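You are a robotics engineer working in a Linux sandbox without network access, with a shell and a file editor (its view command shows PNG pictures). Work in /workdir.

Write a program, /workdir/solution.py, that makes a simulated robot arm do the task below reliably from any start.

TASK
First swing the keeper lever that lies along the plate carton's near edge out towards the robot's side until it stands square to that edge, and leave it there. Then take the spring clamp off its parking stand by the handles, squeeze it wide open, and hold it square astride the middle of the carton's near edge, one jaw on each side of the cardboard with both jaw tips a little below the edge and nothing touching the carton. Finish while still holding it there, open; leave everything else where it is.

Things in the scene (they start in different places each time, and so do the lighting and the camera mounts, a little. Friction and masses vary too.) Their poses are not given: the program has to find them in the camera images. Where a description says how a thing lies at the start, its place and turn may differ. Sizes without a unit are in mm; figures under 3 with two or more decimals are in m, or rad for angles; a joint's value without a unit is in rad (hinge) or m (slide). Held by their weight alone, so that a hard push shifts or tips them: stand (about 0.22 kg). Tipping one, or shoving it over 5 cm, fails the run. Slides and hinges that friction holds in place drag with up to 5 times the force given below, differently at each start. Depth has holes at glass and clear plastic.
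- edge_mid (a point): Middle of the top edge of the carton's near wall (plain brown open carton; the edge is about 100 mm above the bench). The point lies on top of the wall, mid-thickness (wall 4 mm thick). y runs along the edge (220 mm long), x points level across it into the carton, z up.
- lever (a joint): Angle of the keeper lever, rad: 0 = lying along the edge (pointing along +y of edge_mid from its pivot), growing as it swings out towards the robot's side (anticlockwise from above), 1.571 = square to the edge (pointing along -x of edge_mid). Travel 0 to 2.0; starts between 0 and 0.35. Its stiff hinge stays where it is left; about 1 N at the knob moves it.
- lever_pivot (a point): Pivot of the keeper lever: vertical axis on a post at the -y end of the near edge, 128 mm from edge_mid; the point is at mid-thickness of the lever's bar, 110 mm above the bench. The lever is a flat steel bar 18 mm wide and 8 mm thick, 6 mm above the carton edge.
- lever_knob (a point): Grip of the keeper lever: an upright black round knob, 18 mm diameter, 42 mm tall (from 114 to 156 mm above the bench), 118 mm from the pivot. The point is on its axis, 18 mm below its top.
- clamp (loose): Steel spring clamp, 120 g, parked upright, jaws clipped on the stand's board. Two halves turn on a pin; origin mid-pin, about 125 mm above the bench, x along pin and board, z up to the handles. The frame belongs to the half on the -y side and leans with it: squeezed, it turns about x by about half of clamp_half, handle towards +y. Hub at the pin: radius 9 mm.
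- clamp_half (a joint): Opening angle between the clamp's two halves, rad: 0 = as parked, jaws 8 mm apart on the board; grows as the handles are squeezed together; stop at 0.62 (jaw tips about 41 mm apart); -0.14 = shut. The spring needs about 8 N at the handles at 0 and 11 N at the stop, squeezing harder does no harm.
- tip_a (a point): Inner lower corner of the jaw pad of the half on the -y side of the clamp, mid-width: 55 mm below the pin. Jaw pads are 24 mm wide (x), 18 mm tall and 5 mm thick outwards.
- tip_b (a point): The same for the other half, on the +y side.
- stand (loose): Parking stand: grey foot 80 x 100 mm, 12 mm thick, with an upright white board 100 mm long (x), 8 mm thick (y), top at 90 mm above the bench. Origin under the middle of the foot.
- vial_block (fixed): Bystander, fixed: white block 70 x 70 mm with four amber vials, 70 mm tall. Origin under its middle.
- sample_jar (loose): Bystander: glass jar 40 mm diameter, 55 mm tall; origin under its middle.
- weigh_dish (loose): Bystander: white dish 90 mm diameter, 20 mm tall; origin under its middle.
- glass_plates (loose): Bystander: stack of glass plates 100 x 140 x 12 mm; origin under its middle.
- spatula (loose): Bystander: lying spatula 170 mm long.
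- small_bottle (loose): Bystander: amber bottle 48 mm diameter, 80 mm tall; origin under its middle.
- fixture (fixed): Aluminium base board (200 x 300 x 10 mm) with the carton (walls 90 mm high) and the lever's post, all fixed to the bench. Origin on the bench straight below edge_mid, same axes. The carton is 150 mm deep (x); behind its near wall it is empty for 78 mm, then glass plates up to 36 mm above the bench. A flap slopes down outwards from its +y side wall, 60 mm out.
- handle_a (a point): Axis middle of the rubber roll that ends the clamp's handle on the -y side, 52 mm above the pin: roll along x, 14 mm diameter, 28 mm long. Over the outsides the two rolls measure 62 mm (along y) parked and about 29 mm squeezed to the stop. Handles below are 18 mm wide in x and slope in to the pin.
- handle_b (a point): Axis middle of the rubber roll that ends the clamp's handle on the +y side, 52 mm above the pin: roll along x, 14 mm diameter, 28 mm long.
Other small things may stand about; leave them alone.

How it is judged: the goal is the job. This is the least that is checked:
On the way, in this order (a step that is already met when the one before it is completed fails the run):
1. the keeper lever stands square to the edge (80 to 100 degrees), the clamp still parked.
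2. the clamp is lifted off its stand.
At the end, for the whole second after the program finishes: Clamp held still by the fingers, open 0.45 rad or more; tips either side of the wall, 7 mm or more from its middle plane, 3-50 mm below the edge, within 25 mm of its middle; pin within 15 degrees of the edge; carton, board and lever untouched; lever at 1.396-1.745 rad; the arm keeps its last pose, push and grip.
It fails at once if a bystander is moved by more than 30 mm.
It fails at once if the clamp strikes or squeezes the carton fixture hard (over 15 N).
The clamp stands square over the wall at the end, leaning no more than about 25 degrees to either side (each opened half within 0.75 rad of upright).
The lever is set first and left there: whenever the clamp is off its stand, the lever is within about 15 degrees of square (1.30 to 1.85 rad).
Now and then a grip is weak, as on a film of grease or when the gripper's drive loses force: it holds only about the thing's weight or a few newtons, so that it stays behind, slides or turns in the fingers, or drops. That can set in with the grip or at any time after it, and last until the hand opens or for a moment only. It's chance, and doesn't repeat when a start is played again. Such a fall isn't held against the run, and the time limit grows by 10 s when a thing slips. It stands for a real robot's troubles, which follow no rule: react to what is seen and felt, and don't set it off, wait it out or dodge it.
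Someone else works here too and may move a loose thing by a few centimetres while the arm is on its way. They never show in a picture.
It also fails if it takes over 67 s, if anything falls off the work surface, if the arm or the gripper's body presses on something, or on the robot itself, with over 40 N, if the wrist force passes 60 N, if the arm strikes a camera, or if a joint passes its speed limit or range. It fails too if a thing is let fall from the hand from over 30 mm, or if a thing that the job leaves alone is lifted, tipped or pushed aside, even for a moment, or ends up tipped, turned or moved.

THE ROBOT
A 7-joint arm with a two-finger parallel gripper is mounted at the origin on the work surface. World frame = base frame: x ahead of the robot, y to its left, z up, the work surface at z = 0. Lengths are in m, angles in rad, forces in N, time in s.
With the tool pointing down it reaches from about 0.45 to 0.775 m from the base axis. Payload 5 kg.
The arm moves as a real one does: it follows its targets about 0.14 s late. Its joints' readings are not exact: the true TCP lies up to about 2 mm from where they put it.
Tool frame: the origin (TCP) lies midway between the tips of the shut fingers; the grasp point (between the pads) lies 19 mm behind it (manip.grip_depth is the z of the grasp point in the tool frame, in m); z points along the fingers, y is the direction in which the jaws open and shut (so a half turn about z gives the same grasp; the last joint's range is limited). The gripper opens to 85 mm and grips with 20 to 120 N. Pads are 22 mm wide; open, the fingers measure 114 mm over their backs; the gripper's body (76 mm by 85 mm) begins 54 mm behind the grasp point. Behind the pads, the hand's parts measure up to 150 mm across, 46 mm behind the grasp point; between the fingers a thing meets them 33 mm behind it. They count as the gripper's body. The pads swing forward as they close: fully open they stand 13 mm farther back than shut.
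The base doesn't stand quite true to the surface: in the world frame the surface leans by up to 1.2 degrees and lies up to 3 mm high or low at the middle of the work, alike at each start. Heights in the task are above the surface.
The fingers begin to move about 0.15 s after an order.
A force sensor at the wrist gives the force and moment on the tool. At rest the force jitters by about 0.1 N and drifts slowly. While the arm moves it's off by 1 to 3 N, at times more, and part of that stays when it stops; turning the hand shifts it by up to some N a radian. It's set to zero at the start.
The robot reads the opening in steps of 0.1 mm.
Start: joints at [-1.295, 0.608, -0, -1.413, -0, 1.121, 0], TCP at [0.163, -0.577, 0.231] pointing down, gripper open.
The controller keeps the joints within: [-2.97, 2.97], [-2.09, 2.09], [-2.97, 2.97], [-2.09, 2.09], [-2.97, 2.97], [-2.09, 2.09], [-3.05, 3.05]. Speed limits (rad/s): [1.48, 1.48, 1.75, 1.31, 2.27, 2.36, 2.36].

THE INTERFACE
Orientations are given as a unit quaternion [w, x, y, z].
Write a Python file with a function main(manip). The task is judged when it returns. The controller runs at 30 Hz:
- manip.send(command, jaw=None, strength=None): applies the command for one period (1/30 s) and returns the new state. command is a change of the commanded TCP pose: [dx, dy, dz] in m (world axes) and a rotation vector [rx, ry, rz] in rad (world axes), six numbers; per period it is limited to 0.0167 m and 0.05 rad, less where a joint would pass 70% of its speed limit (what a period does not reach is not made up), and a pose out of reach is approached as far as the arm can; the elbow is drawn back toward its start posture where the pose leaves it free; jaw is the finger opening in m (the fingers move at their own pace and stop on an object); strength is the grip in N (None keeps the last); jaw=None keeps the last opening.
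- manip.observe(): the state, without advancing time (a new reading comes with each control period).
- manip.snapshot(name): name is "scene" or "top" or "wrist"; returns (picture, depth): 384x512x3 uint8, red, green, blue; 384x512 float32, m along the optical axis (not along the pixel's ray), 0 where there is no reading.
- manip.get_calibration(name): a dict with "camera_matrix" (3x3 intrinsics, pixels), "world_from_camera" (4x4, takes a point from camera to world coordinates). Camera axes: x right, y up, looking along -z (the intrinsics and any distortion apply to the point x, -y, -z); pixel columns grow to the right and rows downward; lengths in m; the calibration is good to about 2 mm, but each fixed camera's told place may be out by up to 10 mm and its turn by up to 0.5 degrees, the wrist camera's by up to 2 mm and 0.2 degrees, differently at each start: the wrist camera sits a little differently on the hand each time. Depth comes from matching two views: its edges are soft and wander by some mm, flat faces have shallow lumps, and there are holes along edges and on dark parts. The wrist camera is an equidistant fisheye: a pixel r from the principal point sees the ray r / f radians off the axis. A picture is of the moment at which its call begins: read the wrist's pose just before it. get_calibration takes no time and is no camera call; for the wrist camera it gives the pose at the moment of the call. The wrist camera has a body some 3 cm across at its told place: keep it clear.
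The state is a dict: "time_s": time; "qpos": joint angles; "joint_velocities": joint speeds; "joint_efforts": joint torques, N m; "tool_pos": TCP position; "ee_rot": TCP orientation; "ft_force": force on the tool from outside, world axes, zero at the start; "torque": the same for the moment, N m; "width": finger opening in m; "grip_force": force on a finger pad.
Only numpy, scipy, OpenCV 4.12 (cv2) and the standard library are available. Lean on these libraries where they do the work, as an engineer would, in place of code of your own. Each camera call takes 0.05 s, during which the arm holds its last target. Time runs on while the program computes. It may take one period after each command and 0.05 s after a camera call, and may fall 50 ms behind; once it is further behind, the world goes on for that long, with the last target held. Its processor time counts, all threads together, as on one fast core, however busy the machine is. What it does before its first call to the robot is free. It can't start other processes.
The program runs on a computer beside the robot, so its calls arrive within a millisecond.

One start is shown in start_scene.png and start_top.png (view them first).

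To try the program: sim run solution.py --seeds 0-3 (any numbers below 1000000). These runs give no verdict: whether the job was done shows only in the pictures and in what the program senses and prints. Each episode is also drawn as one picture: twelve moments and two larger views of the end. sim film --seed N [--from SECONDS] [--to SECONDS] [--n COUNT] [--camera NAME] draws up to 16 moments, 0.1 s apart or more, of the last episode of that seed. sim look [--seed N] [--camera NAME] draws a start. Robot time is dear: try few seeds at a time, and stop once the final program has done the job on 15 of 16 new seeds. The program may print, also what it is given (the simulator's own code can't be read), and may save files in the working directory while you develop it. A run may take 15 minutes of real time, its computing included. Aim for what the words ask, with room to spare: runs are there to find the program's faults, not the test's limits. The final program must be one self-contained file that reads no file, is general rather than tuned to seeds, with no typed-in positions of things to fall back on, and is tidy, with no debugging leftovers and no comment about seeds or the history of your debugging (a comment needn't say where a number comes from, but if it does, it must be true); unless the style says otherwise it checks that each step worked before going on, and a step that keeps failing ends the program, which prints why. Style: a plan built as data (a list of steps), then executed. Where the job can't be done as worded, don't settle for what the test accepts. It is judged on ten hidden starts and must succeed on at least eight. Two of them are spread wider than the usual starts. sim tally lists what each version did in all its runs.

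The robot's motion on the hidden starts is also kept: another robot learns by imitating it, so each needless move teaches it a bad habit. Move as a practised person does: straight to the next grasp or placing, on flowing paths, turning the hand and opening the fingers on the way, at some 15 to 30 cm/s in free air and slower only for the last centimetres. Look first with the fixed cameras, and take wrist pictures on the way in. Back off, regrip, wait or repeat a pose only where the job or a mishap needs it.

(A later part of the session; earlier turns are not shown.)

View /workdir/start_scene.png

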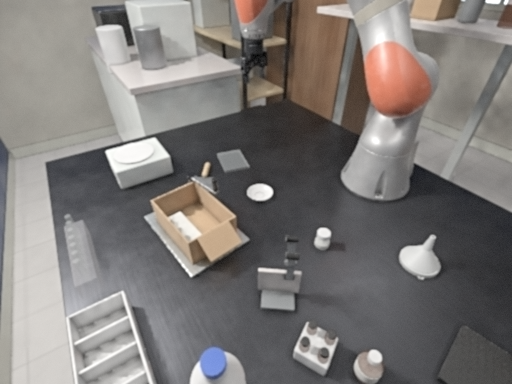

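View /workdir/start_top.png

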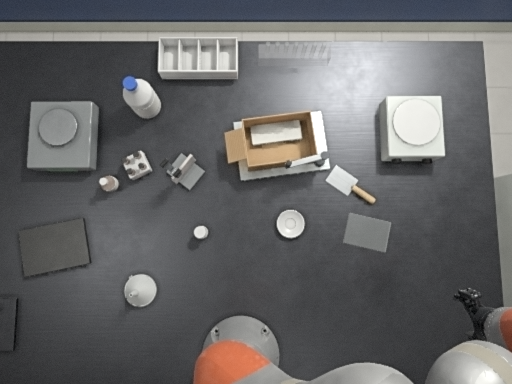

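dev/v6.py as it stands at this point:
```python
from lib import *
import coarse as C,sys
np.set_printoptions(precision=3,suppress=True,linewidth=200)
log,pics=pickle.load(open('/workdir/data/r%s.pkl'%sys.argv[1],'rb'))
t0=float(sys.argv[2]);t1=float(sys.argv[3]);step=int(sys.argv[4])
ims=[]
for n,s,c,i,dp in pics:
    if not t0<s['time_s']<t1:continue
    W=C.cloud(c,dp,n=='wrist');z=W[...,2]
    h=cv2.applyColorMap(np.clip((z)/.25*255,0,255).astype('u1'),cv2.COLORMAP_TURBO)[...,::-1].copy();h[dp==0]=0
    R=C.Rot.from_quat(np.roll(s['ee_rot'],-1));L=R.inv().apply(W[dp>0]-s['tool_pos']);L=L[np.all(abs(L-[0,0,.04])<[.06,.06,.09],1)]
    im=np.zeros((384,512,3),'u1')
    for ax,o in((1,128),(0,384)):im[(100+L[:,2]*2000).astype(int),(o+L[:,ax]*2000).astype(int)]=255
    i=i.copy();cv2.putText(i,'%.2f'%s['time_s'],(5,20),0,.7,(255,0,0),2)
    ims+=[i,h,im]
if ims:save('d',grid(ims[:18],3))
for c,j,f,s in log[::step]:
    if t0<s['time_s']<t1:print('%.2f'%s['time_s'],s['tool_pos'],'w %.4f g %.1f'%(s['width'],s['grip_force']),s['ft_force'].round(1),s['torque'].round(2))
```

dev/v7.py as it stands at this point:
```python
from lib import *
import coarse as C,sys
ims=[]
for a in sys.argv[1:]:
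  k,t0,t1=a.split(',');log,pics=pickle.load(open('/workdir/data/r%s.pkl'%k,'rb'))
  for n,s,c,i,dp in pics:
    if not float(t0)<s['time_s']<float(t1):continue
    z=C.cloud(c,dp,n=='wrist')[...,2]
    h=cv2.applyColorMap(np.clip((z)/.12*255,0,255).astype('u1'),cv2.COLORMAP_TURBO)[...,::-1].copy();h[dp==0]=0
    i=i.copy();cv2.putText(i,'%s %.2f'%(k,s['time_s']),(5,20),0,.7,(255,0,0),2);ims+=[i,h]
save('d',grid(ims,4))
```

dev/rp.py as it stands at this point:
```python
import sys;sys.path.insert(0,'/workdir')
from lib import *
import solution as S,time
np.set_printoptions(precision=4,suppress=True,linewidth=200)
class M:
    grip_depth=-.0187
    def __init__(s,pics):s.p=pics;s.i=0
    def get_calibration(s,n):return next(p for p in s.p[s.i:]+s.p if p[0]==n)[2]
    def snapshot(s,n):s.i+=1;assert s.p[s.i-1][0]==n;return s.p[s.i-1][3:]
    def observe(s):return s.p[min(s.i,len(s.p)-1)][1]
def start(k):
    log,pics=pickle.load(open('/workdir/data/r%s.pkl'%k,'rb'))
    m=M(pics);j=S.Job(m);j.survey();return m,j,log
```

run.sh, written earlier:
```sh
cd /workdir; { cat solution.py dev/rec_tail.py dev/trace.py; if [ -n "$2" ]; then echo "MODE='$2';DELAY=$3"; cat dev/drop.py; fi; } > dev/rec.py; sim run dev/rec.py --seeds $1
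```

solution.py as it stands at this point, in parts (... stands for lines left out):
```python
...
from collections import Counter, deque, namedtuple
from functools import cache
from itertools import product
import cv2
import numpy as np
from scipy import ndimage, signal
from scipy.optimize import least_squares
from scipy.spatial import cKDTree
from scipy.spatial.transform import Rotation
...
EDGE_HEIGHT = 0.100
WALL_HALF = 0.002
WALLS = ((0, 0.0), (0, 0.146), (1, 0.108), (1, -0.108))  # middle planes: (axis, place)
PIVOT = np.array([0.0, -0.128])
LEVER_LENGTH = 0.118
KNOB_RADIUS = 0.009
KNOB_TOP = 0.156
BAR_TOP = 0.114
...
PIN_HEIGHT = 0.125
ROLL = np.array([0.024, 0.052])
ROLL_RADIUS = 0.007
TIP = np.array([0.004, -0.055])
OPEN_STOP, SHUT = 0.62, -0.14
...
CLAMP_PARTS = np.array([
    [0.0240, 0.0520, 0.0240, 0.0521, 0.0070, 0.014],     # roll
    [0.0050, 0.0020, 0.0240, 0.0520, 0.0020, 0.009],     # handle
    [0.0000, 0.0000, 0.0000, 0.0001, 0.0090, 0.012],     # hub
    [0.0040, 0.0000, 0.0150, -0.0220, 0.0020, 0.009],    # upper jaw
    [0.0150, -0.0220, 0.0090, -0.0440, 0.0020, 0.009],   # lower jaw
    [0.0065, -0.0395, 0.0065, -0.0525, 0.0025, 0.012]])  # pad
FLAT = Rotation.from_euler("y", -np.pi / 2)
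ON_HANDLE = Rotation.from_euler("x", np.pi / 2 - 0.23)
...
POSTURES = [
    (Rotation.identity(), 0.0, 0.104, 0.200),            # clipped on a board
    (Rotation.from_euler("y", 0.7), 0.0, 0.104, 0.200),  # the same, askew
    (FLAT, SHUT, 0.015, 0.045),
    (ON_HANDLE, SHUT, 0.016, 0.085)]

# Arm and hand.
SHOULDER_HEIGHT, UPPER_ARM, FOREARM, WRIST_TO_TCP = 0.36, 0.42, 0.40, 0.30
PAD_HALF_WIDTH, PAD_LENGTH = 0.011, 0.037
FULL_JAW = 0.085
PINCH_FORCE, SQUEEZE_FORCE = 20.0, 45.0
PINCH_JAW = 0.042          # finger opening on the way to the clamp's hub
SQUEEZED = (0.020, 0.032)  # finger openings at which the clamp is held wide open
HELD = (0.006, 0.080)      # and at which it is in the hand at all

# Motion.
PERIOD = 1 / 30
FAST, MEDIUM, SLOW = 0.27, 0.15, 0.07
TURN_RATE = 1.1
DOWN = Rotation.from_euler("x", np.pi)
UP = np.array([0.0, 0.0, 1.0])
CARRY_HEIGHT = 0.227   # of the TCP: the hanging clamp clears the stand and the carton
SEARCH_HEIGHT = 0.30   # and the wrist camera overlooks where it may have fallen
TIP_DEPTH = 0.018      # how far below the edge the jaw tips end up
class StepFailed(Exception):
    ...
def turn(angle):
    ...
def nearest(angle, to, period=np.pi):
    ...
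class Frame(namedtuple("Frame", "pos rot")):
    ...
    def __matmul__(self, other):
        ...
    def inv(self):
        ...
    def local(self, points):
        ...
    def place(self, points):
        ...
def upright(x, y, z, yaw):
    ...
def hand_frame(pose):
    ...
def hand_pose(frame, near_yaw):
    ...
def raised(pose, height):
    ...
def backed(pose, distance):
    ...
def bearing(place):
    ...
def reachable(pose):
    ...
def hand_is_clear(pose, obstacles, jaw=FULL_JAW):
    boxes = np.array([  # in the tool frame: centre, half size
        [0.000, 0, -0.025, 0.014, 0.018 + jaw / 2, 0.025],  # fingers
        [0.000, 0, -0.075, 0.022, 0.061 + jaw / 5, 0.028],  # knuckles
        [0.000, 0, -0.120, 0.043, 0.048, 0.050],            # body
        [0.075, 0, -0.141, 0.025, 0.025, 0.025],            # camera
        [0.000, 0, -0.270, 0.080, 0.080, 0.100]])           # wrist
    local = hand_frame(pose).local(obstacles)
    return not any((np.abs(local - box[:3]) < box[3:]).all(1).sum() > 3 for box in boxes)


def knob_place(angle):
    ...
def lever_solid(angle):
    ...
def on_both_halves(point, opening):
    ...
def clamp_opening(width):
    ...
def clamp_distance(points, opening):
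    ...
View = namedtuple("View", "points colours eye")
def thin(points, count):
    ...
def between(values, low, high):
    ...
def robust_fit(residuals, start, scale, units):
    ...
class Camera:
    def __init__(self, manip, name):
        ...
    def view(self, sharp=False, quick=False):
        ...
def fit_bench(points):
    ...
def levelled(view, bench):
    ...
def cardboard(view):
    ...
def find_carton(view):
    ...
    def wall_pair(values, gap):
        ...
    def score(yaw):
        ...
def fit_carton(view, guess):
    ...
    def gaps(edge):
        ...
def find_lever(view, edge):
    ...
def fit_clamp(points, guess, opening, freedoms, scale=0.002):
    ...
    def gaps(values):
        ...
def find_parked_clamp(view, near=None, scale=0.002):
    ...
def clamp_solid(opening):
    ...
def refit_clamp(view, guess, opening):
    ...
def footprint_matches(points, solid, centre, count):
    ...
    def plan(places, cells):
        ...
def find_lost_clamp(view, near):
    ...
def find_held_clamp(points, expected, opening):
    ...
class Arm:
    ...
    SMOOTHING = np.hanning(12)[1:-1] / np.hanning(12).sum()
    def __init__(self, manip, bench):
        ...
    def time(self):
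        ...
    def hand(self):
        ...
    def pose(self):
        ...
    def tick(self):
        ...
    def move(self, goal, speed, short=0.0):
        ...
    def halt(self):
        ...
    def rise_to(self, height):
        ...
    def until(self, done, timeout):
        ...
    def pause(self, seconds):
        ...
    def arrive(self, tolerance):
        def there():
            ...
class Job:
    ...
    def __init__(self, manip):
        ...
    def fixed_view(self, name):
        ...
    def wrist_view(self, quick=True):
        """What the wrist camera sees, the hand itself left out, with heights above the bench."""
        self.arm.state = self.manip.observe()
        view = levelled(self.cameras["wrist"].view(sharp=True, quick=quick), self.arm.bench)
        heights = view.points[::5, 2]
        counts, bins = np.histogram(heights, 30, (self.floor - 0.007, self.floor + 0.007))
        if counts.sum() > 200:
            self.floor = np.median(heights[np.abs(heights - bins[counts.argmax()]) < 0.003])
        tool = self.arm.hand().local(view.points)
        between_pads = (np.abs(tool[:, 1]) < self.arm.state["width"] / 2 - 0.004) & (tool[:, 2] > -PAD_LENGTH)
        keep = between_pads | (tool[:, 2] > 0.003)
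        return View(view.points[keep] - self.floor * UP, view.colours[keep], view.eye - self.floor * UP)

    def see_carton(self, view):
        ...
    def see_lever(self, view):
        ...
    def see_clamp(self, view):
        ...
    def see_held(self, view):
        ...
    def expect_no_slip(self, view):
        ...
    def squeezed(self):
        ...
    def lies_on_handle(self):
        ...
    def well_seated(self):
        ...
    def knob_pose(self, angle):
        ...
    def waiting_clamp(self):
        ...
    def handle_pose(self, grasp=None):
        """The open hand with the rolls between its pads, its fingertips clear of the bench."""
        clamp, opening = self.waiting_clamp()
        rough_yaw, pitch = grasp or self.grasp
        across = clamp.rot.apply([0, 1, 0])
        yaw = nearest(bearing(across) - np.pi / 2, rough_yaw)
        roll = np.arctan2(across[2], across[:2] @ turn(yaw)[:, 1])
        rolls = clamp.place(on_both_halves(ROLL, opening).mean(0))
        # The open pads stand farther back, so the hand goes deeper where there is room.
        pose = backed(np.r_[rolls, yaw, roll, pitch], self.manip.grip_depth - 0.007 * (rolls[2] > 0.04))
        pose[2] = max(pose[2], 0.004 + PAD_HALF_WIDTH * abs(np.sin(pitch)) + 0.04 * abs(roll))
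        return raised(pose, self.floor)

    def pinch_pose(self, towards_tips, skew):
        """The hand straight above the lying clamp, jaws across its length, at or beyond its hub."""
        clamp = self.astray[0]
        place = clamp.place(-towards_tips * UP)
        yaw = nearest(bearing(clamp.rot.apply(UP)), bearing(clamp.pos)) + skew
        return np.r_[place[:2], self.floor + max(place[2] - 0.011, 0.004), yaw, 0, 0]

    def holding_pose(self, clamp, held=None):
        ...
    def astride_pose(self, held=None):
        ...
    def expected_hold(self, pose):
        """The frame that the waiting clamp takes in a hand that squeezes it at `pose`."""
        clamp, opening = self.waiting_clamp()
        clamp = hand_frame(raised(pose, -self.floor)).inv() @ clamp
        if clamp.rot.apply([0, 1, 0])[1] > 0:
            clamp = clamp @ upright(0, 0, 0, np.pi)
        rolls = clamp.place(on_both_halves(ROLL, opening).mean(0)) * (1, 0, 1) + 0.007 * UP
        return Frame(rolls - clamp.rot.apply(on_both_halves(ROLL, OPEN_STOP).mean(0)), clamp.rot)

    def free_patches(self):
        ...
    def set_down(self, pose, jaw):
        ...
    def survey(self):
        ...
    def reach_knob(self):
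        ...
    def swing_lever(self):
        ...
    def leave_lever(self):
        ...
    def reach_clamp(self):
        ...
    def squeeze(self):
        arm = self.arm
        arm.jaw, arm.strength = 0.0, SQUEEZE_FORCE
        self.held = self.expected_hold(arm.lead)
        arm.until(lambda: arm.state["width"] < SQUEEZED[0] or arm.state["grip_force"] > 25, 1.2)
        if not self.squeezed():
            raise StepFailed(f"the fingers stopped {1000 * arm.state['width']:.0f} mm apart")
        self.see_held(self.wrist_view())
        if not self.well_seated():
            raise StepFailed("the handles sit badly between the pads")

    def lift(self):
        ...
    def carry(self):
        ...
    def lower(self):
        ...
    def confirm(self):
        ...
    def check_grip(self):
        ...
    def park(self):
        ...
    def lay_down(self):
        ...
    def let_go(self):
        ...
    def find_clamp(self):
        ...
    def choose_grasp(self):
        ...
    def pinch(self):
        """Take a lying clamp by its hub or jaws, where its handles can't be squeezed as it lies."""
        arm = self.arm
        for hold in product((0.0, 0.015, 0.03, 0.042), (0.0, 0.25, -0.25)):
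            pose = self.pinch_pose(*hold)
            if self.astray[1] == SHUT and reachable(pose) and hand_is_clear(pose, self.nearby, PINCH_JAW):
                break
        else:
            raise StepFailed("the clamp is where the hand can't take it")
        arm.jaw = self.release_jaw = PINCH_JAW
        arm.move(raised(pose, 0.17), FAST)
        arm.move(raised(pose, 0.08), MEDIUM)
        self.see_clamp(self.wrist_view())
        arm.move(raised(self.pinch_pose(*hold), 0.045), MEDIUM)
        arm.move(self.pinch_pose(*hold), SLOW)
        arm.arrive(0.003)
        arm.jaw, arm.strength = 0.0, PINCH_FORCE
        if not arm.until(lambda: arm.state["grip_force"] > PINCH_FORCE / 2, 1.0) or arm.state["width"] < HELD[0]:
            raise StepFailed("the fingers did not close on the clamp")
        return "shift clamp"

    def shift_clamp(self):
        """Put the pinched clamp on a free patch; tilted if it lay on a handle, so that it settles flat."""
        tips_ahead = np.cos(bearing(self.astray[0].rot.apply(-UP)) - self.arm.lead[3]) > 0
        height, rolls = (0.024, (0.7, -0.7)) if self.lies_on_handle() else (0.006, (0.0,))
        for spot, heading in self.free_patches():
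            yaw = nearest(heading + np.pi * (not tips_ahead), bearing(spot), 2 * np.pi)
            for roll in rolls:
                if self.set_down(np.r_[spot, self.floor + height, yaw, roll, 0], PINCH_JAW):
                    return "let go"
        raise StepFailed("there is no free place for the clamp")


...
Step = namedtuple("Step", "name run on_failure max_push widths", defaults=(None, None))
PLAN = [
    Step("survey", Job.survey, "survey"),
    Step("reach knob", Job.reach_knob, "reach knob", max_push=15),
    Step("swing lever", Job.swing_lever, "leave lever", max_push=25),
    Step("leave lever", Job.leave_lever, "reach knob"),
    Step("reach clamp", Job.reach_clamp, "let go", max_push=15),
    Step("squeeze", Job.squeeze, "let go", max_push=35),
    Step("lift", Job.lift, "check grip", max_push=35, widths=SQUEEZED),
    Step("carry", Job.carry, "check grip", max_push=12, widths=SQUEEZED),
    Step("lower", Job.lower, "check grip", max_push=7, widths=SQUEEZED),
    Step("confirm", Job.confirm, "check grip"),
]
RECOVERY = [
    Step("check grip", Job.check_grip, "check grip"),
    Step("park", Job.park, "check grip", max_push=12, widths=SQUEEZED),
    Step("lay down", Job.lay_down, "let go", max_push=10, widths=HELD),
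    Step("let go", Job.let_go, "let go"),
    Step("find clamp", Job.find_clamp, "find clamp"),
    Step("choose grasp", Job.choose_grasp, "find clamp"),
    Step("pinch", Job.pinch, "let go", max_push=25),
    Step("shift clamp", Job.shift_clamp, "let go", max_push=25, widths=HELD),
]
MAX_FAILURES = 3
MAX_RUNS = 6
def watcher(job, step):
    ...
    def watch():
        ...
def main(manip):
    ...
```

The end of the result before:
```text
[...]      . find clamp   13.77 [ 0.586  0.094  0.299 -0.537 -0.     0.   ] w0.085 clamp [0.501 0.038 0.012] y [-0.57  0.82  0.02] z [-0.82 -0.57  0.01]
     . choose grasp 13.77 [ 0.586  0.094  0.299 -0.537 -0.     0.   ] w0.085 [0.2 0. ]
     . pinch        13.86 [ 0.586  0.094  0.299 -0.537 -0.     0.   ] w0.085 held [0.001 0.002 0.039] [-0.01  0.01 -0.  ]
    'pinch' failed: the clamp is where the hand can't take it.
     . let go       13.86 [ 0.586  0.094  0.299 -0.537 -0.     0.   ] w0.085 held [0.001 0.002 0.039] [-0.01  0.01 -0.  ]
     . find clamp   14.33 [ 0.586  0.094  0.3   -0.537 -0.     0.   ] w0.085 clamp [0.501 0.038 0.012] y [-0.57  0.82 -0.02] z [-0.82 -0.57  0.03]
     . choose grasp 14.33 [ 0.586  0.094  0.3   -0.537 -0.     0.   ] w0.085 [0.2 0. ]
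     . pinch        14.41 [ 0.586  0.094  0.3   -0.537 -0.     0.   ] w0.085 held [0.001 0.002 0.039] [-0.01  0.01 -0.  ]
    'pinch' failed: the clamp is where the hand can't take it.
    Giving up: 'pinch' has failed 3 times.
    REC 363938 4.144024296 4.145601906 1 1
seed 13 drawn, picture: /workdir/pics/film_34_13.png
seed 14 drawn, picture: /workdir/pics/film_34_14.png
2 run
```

```bash
cd /workdir/dev; python3 v6.py 367526 14.9 16.2 2 ; python3 v7.py 367526,14,16 363938,12,13
```

View /workdir/pics/d.png

```text
14.95 [ 0.484 -0.045  0.022] w 0.0850 g 0.0 [ 0.5 -0.1  0.5] [-0.19  0.1   0.02]
15.02 [ 0.485 -0.045  0.018] w 0.0850 g 0.0 [ 1.3 -0.3 -0.5] [-0.19  0.1   0.01]
15.08 [ 0.485 -0.044  0.014] w 0.0850 g 0.0 [-0.3 -0.7 -0.3] [-0.19  0.1   0.02]
15.15 [ 0.485 -0.044  0.011] w 0.0850 g 0.0 [ 0.4 -0.2 -0.4] [-0.18  0.1  -0.  ]
15.22 [ 0.486 -0.043  0.009] w 0.0850 g 0.0 [ 0.4 -0.4 -0.2] [-0.18  0.1   0.01]
15.28 [ 0.486 -0.043  0.008] w 0.0795 g 0.0 [ 0.7 -0.3 -0.1] [-0.18  0.1   0.02]
15.35 [ 0.486 -0.043  0.008] w 0.0705 g 0.0 [ 0.4 -0.2 -0.1] [-0.21  0.08  0.01]
15.42 [ 0.486 -0.043  0.008] w 0.0610 g 10.1 [-0.4 -2.3 20.1] [-0.04 -0.04  0.01]
15.48 [ 0.486 -0.043  0.008] w 0.0511 g 10.9 [-0.4 -2.3 21.5] [ 0.06 -0.09 -0.  ]
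15.55 [ 0.486 -0.043  0.008] w 0.0409 g 11.7 [-0.6 -2.2 23.4] [ 0.2  -0.18 -0.  ]
15.62 [ 0.486 -0.043  0.008] w 0.0304 g 12.7 [ 0.  -1.8 25.1] [ 0.36 -0.3  -0.01]
15.73 [ 0.487 -0.043  0.008] w 0.0259 g 42.4 [-1.7 -2.8 37.5] [ 0.65 -0.19  0.04]
15.80 [ 0.487 -0.043  0.008] w 0.0259 g 42.5 [-1.5 -2.8 38.7] [ 0.69 -0.23  0.03]
15.87 [ 0.486 -0.043  0.008] w 0.0272 g 13.8 [ 1.  -0.7 21.6] [ 0.48 -0.45 -0.  ]
15.93 [ 0.486 -0.043  0.007] w 0.0366 g 8.6 [ 0.2 -0.1 -0.6] [-0.19  0.07  0.01]
16.00 [ 0.485 -0.043  0.007] w 0.0466 g 7.8 [ 0.3  0.1 -1.4] [-0.29  0.17  0.02]
16.07 [ 0.485 -0.043  0.007] w 0.0565 g 6.9 [ 0.5 -0.2 -1.3] [-0.29  0.16  0.01]
16.13 [ 0.485 -0.043  0.007] w 0.0661 g 6.1 [ 0.5 -0.4 -1.4] [-0.28  0.16  0.01]
```

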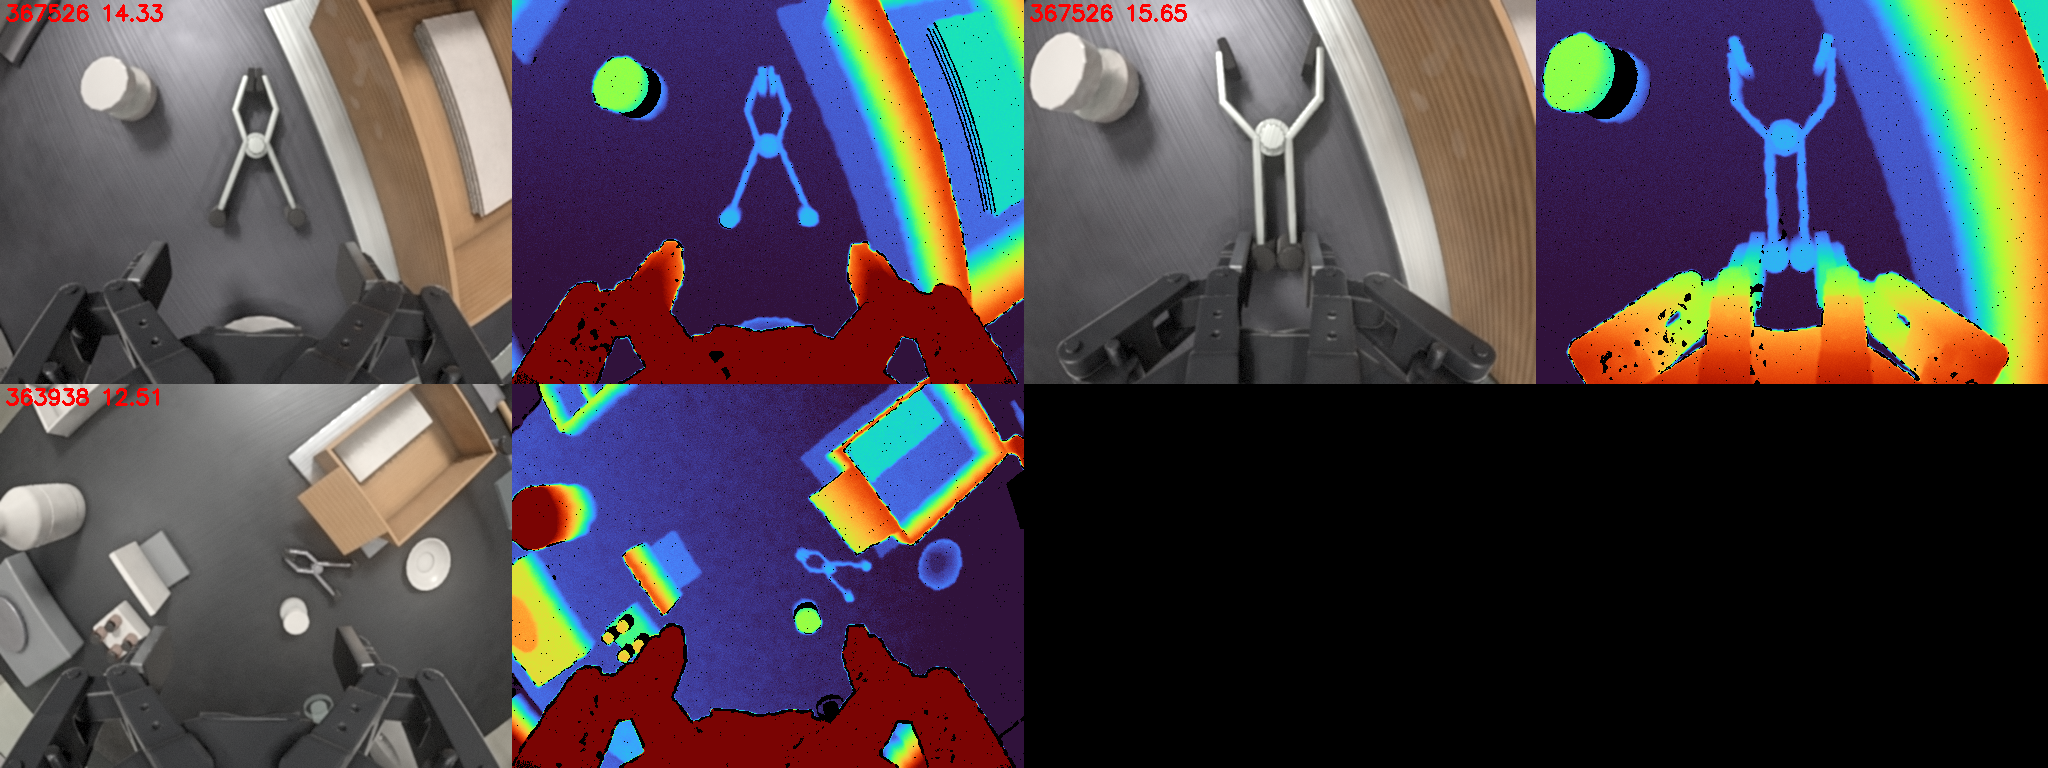

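```bash
cd /workdir/dev; cat > t5.py <<'E'
from rp import *
m,j,log=start(363938);seen=set()
while m.i<len(m.p):
    s=m.observe();j.arm.state=s;L=j.arm.hand().local(S.levelled(j.cameras['wrist'].view(sharp=True),j.arm.bench).points)
    w=round(s['width'],3)
    if w in seen or s['tool_pos'][2]<.16:continue
    seen.add(w);print('width',w);L=L[(abs(L[:,1])<.1)&(abs(L[:,0])<.06)]
    for z in np.arange(0,-.12,-.01):
        Q=L[abs(L[:,2]-z+.005)<.005]
        if len(Q)>10:print('  %.3f y %.3f x %.3f'%(z-.005,np.percentile(abs(Q[:,1]),98),np.percentile(Q[:,0],98)))
E
python3 t5.py
```

```text
width 0.05
  -0.005 y 0.036 x 0.010
  -0.015 y 0.037 x 0.010
  -0.025 y 0.037 x 0.010
  -0.035 y 0.036 x 0.010
  -0.045 y 0.046 x 0.012
  -0.055 y 0.055 x 0.012
  -0.065 y 0.058 x 0.016
  -0.075 y 0.059 x 0.016
  -0.085 y 0.062 x 0.017
  -0.095 y 0.063 x 0.019
  -0.105 y 0.065 x 0.019
width 0.08
  -0.015 y 0.047 x 0.010
  -0.025 y 0.051 x 0.010
  -0.035 y 0.052 x 0.010
  -0.045 y 0.047 x 0.010
  -0.055 y 0.063 x 0.013
  -0.065 y 0.068 x 0.012
  -0.075 y 0.068 x 0.016
  -0.085 y 0.067 x 0.017
  -0.095 y 0.066 x 0.019
  -0.105 y 0.067 x 0.019
width 0.085
  -0.015 y 0.048 x 0.010
  -0.025 y 0.053 x 0.010
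  -0.035 y 0.054 x 0.010
  -0.045 y 0.053 x 0.010
  -0.055 y 0.064 x 0.013
  -0.065 y 0.070 x 0.012
  -0.075 y 0.070 x 0.016
  -0.085 y 0.068 x 0.017
  -0.095 y 0.068 x 0.019
  -0.105 y 0.068 x 0.019
width 0.026
  -0.005 y 0.022 x 0.010
  -0.015 y 0.025 x 0.016
  -0.025 y 0.023 x 0.016
  -0.035 y 0.019 x 0.010
  -0.045 y 0.038 x 0.013
  -0.055 y 0.046 x 0.012
  -0.065 y 0.051 x 0.016
  -0.075 y 0.055 x 0.016
  -0.085 y 0.059 x 0.016
  -0.095 y 0.061 x 0.019
  -0.105 y 0.020 x 0.020
width 0.083
  -0.015 y 0.045 x 0.010
  -0.025 y 0.053 x 0.010
  -0.035 y 0.053 x 0.010
  -0.045 y 0.051 x 0.010
  -0.055 y 0.064 x 0.013
  -0.065 y 0.069 x 0.012
  -0.075 y 0.069 x 0.016
  -0.085 y 0.068 x 0.017
  -0.095 y 0.067 x 0.019
  -0.105 y 0.067 x 0.019
```

```bash
cd /workdir; python3 - <<'E'
s=open('solution.py').read()
def rep(a,b):
    global s
    assert a in s,a
    s=s.replace(a,b)
def cut(a,b,new):
    global s
    i=s.index(a);j=s.index(b,i);s=s[:i]+new+s[j:]
cut("        [0.000, 0, -0.025","    local = hand_frame(pose)",'''        [0.000, 0, -0.023, 0.013, 0.016 + jaw / 2, 0.023],  # fingers
        [0.000, 0, -0.053, 0.016, 0.041 + jaw / 3, 0.007],  # knuckles
        [0.000, 0, -0.085, 0.021, 0.054 + jaw / 4, 0.025],  # links
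        [0.000, 0, -0.120, 0.041, 0.046, 0.050],            # body
        [0.075, 0, -0.141, 0.025, 0.025, 0.025],            # camera
        [0.000, 0, -0.270, 0.080, 0.080, 0.100]])           # wrist
''')
cut("        tool = self.arm.hand().local(view.points)","        return View(view.points[keep]",'''        x, y, z = self.arm.hand().local(view.points).T
        between_pads = (np.abs(y) < self.arm.state["width"] / 2 - 0.004) & (z > -PAD_LENGTH)
        keep = between_pads | (z > 0.003) | (np.abs(x) > 0.015 - 0.4 * z) | (np.abs(y) > 0.085)
''')
rep('''        self.held = self.expected_hold(arm.lead)
''','''        self.held = self.expected_hold(arm.lead)
        # The pads swing forward as they close: the hand gives way, so as not to press the clamp down.
        arm.move(raised(arm.lead, PAD_TRAVEL * np.cos(arm.lead[5])), PAD_TRAVEL / 0.3)
''')
rep("PAD_HALF_WIDTH, PAD_LENGTH = 0.011, 0.037\n","PAD_HALF_WIDTH, PAD_LENGTH = 0.011, 0.037\nPAD_TRAVEL = 0.007         # how far the pads advance while they squeeze the clamp open\n")
rep("self.manip.grip_depth - 0.007 * (rolls","self.manip.grip_depth - PAD_TRAVEL * (rolls")
rep("(1, 0, 1) + 0.007 * UP","(1, 0, 1) + PAD_TRAVEL * UP")
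rep("def pinch_pose(self, towards_tips, skew)","def pinch_pose(self, depth, towards_tips, skew)")
rep("max(place[2] - 0.011, 0.004)","max(place[2] - depth, 0.004)")
rep("product((0.0, 0.015","product((0.011, 0.002), (0.0, 0.015")
rep('''        height, rolls = (0.024, (0.7, -0.7)) if self.lies_on_handle() else (0.006, (0.0,))
''','''        height, rolls = self.arm.lead[2] - self.floor + 0.002, (0.0,)
        if self.lies_on_handle():
            height, rolls = max(height + 0.005, 0.022), (0.7, -0.7)
''')
open('solution.py','w').write(s)
E
bash dev/run.sh 13-16 drop 1.0 | grep -v -E "survey|knob|lever  "
```

```text
seed 13: ran (15.78 s, 1.87 s of it while the program computed)
  peaks (forces smoothed over 0.04 s; joint_speed as a share of its limit): {'wrist_N': 6.06, 'joint_speed': 0.55}
  printed:
     . reach clamp  8.96 [0.371 0.265 0.155 0.445 0.    0.   ] w0.085 clamp [0.371 0.266 0.123] y [-0.43  0.9   0.  ] z [0. 0. 1.]
     . squeeze      9.57 [ 0.371  0.266  0.154  0.445 -0.    -0.   ] w0.026 held [ 0.001 -0.001  0.041] [ 0.03 -0.   -0.  ]
     . lift         10.09 [ 0.371  0.266  0.183  0.445 -0.     0.   ] w0.026 held [ 0.001 -0.001  0.041] [0.04 0.01 0.  ]
     . carry        10.79 [ 0.431  0.173  0.226  0.742 -0.012 -0.002] w0.037 held [ 0.001 -0.001  0.041] [0.04 0.01 0.  ]
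    'carry' failed: the grip changed to 37 mm.
     . check grip   11.79 [ 0.474  0.107  0.228  0.955 -0.021 -0.004] w0.004 held [ 0.001 -0.001  0.041] [0.04 0.01 0.  ]
     . let go       11.79 [ 0.474  0.107  0.228  0.955 -0.021 -0.004] w0.004 held [ 0.001 -0.001  0.041] [0.04 0.01 0.  ]
     . find clamp   13.01 [ 0.474  0.107  0.298  0.955 -0.001 -0.   ] w0.085 clamp [ 0.538 -0.026  0.015] y [-0.97 -0.02 -0.23] z [ 0.01 -1.    0.05]
     . choose grasp 13.01 [ 0.474  0.107  0.298  0.955 -0.001 -0.   ] w0.085 [-0.1  0. ]
     . pinch        13.07 [ 0.474  0.107  0.298  0.955 -0.001 -0.   ] w0.085 held [ 0.001 -0.001  0.041] [0.04 0.01 0.  ]
    'pinch' failed: the clamp is where the hand can't take it.
     . let go       13.07 [ 0.474  0.107  0.298  0.955 -0.001 -0.   ] w0.085 held [ 0.001 -0.001  0.041] [0.04 0.01 0.  ]
     . find clamp   13.66 [0.474 0.107 0.3   0.955 0.    0.   ] w0.085 clamp [ 0.537 -0.028  0.015] y [-0.98  0.   -0.2 ] z [-0.01 -1.    0.07]
     . choose grasp 13.66 [0.474 0.107 0.3   0.955 0.    0.   ] w0.085 [-0.1  0. ]
     . pinch        13.72 [0.474 0.107 0.3   0.955 0.    0.   ] w0.085 held [ 0.001 -0.001  0.041] [0.04 0.01 0.  ]
    'pinch' failed: the clamp is where the hand can't take it.
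     . let go       13.72 [0.474 0.107 0.3   0.955 0.    0.   ] w0.085 held [ 0.001 -0.001  0.041] [0.04 0.01 0.  ]
     . find clamp   14.38 [0.474 0.107 0.3   0.955 0.    0.   ] w0.085 clamp [ 0.535 -0.027  0.015] y [-0.97 -0.06 -0.23] z [ 0.04 -1.    0.06]
     . choose grasp 14.38 [0.474 0.107 0.3   0.955 0.    0.   ] w0.085 [-0.1  0. ]
     . pinch        14.48 [0.474 0.107 0.3   0.955 0.    0.   ] w0.085 held [ 0.001 -0.001  0.041] [0.04 0.01 0.  ]
    'pinch' failed: the clamp is where the hand can't take it.
    Giving up: 'pinch' has failed 3 times.
    REC 367526 3.974025034 3.975103873 1 1
seed 14: ran (22.42 s, 1.27 s of it while the program computed)
  peaks (forces smoothed over 0.04 s; joint_speed as a share of its limit): {'wrist_N': 32.14, 'joint_speed': 0.7}
  printed:
     . reach clamp  8.99 [ 0.626  0.257  0.151  0.015 -0.     0.   ] w0.085 clamp [0.626 0.257 0.124] y [-0.01  1.    0.  ] z [0. 0. 1.]
     . squeeze      9.61 [ 0.626  0.257  0.15   0.015 -0.    -0.   ] w0.026 held [ 0.001 -0.001  0.041] [0.03 0.   0.  ]
     . lift         10.12 [ 0.626  0.257  0.179  0.015 -0.     0.   ] w0.026 held [ 0.001 -0.001  0.041] [0.03 0.01 0.  ]
     . carry        10.82 [ 0.6    0.15   0.222 -0.335 -0.007 -0.003] w0.037 held [ 0.001 -0.001  0.041] [0.03 0.01 0.  ]
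    'carry' failed: the grip changed to 37 mm.
     . check grip   11.82 [ 0.581  0.074  0.223 -0.584 -0.011 -0.006] w0.004 held [ 0.001 -0.001  0.041] [0.03 0.01 0.  ]
     . let go       11.86 [ 0.581  0.074  0.223 -0.584 -0.011 -0.006] w0.001 held [ 0.001 -0.001  0.041] [0.03 0.01 0.  ]
     . find clamp   13.68 [ 0.581  0.074  0.297 -0.584 -0.    -0.001] w0.085 clamp [0.539 0.123 0.012] y [ 0.84  0.54 -0.02] z [-0.54  0.84  0.02]
     . choose grasp 13.72 [ 0.581  0.074  0.297 -0.584 -0.    -0.001] w0.085 [-0.99 -0.7 ]
     . reach clamp  15.99 [ 0.517  0.157  0.009 -1.017 -0.004 -0.698] w0.085 clamp [0.54  0.121 0.013] y [ 0.85  0.53 -0.  ] z [-0.53  0.85  0.03]
     . squeeze      16.61 [ 0.52   0.153  0.01  -1.018 -0.004 -0.699] w0.025 held [ 0.038 -0.     0.037] [ 0.01 -0.86  0.  ]
     . lift         18.36 [ 0.52   0.153  0.221 -1.017 -0.004 -0.698] w0.025 held [ 0.038 -0.     0.038] [ 0.02 -0.84  0.01]
     . carry        20.31 [ 0.522 -0.17   0.227 -1.387 -0.003  0.813] w0.025 held [ 0.039 -0.     0.037] [ 0.01 -0.86  0.01]
     . lower        21.07 [ 0.524 -0.176  0.186 -1.39  -0.013  0.861] w0.025 held [ 0.039 -0.     0.037] [ 0.01 -0.86  0.01]
    The clamp is astride the edge: tips 19 and 22 mm either side of the wall, 17 mm below the edge, 0 mm from its middle; lever at 91 degrees.
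     . confirm      21.12 [ 0.524 -0.176  0.186 -1.39  -0.013  0.861] w0.025 held [ 0.039 -0.     0.037] [ 0.02 -0.86  0.01]
    REC 363938 3.61795075 3.618810942 1 1
seed 15: ran (22.18 s, 0.77 s of it while the program computed)
  peaks (forces smoothed over 0.04 s; joint_speed as a share of its limit): {'wrist_N': 27.0, 'joint_speed': 0.7}
  printed:
     . reach clamp  9.18 [ 0.309  0.339  0.15  -0.183 -0.     0.   ] w0.085 clamp [0.309 0.339 0.124] y [0.18 0.98 0.  ] z [0. 0. 1.]
     . squeeze      9.80 [ 0.309  0.339  0.149 -0.183  0.    -0.   ] w0.026 held [ 0.001 -0.     0.041] [-0.03  0.01  0.  ]
     . lift         10.32 [ 0.309  0.339  0.178 -0.183 -0.    -0.   ] w0.026 held [0.001 0.    0.041] [-0.03  0.01 -0.  ]
     . carry        11.02 [ 0.361  0.242  0.22   0.142  0.006 -0.002] w0.037 held [0.001 0.    0.041] [-0.03  0.01 -0.  ]
    'carry' failed: the grip changed to 37 mm.
     . check grip   12.02 [ 0.398  0.173  0.221  0.375  0.01  -0.005] w0.004 held [0.001 0.    0.041] [-0.03  0.01 -0.  ]
     . let go       12.08 [ 0.398  0.173  0.221  0.375  0.01  -0.005] w0.000 held [0.001 0.    0.041] [-0.03  0.01 -0.  ]
     . find clamp   13.22 [ 0.398  0.173  0.296  0.375  0.001 -0.001] w0.085 clamp [0.402 0.059 0.013] y [-1.   -0.01 -0.  ] z [ 0.01 -1.    0.02]
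     . choose grasp 13.29 [ 0.398  0.173  0.296  0.375  0.001 -0.001] w0.085 [ 1.58 -0.52]
     . reach clamp  15.69 [ 0.403  0.017  0.011  1.573  0.028 -0.532] w0.085 clamp [0.402 0.058 0.013] y [-1.   -0.01  0.01] z [ 0.01 -1.    0.03]
     . squeeze      16.31 [ 0.402  0.018  0.01   1.579  0.012 -0.529] w0.025 held [0.044 0.001 0.029] [-0.03 -1.02 -0.01]
     . lift         18.06 [ 0.402  0.017  0.222  1.581  0.013 -0.524] w0.025 held [0.044 0.001 0.03 ] [-0.04 -1.   -0.03]
     . carry        19.98 [ 0.555 -0.114  0.229  1.44  -0.029  1.015] w0.025 held [0.045 0.001 0.029] [-0.04 -1.02 -0.02]
     . lower        20.77 [ 0.55  -0.118  0.186  1.347  0.041  1.026] w0.025 held [0.045 0.001 0.029] [-0.04 -1.02 -0.02]
    The clamp is astride the edge: tips 19 and 23 mm either side of the wall, 17 mm below the edge, 1 mm from its middle; lever at 89 degrees.
     . confirm      20.82 [ 0.55  -0.118  0.186  1.347  0.041  1.026] w0.025 held [0.045 0.002 0.029] [-0.05 -1.02 -0.03]
    REC 342922 5.332909071 5.33453956 1 1
seed 16: ran (15.26 s, 1.71 s of it while the program computed)
  peaks (forces smoothed over 0.04 s; joint_speed as a share of its limit): {'wrist_N': 5.58, 'joint_speed': 0.48}
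  printed:
     . reach clamp  9.09 [ 0.61   0.199  0.153 -0.367 -0.     0.   ] w0.085 clamp [0.61  0.199 0.125] y [0.36 0.93 0.  ] z [0. 0. 1.]
     . squeeze      9.71 [ 0.61   0.199  0.152 -0.369  0.    -0.   ] w0.026 held [0.001 0.002 0.041] [-0.04  0.01 -0.  ]
     . lift         10.22 [ 0.61   0.199  0.181 -0.369 -0.     0.   ] w0.026 held [0.001 0.002 0.041] [-0.04  0.01  0.  ]
     . carry        10.93 [ 0.587  0.091  0.224 -0.74   0.011 -0.004] w0.037 held [0.001 0.002 0.041] [-0.04  0.01  0.  ]
    'carry' failed: the grip changed to 37 mm.
     . check grip   11.93 [ 0.57   0.015  0.225 -1.005  0.02  -0.006] w0.004 held [0.001 0.002 0.041] [-0.04  0.01  0.  ]
     . let go       11.96 [ 0.57   0.015  0.225 -1.005  0.02  -0.006] w0.001 held [0.001 0.002 0.041] [-0.04  0.01  0.  ]
     . find clamp   13.17 [ 0.571  0.014  0.297 -1.005  0.001 -0.001] w0.085 clamp [ 0.501 -0.03   0.023] y [0.14 0.19 0.97] z [-0.49 -0.84  0.23]
     . choose grasp 13.17 [ 0.571  0.014  0.297 -1.005  0.001 -0.001] w0.085 [-0.09  0.  ]
     . pinch        13.22 [ 0.571  0.014  0.297 -1.005  0.001 -0.001] w0.085 held [0.001 0.002 0.041] [-0.04  0.01  0.  ]
    'pinch' failed: the clamp is where the hand can't take it.
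     . let go       13.22 [ 0.571  0.014  0.297 -1.005  0.001 -0.001] w0.085 held [0.001 0.002 0.041] [-0.04  0.01  0.  ]
     . find clamp   13.53 [ 0.57   0.014  0.299 -1.005 -0.     0.   ] w0.085 clamp [ 0.501 -0.029  0.023] y [0.17 0.16 0.97] z [-0.48 -0.85  0.22]
     . choose grasp 13.53 [ 0.57   0.014  0.299 -1.005 -0.     0.   ] w0.085 [-0.09  0.  ]
     . pinch        13.58 [ 0.57   0.014  0.299 -1.005 -0.     0.   ] w0.085 held [0.001 0.002 0.041] [-0.04  0.01  0.  ]
    'pinch' failed: the clamp is where the hand can't take it.
     . let go       13.58 [ 0.57   0.014  0.299 -1.005 -0.     0.   ] w0.085 held [0.001 0.002 0.041] [-0.04  0.01  0.  ]
     . find clamp   13.88 [ 0.57   0.014  0.3   -1.005 -0.     0.   ] w0.085 clamp [ 0.5   -0.029  0.023] y [0.12 0.19 0.97] z [-0.46 -0.86  0.23]
     . choose grasp 13.88 [ 0.57   0.014  0.3   -1.005 -0.     0.   ] w0.085 [-0.09  0.  ]
     . pinch        13.96 [ 0.57   0.014  0.3   -1.005 -0.     0.   ] w0.085 held [0.001 0.002 0.041] [-0.04  0.01  0.  ]
    'pinch' failed: the clamp is where the hand can't take it.
    Giving up: 'pinch' has failed 3 times.
    REC 341313 5.917027936 5.918864725 1 1
seed 13 drawn, picture: /workdir/pics/film_38_13.png
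seed 14 drawn, picture: /workdir/pics/film_38_14.png
seed 15 drawn, picture: /workdir/pics/film_38_15.png
seed 16 drawn, picture: /workdir/pics/film_38_16.png
4 run
```

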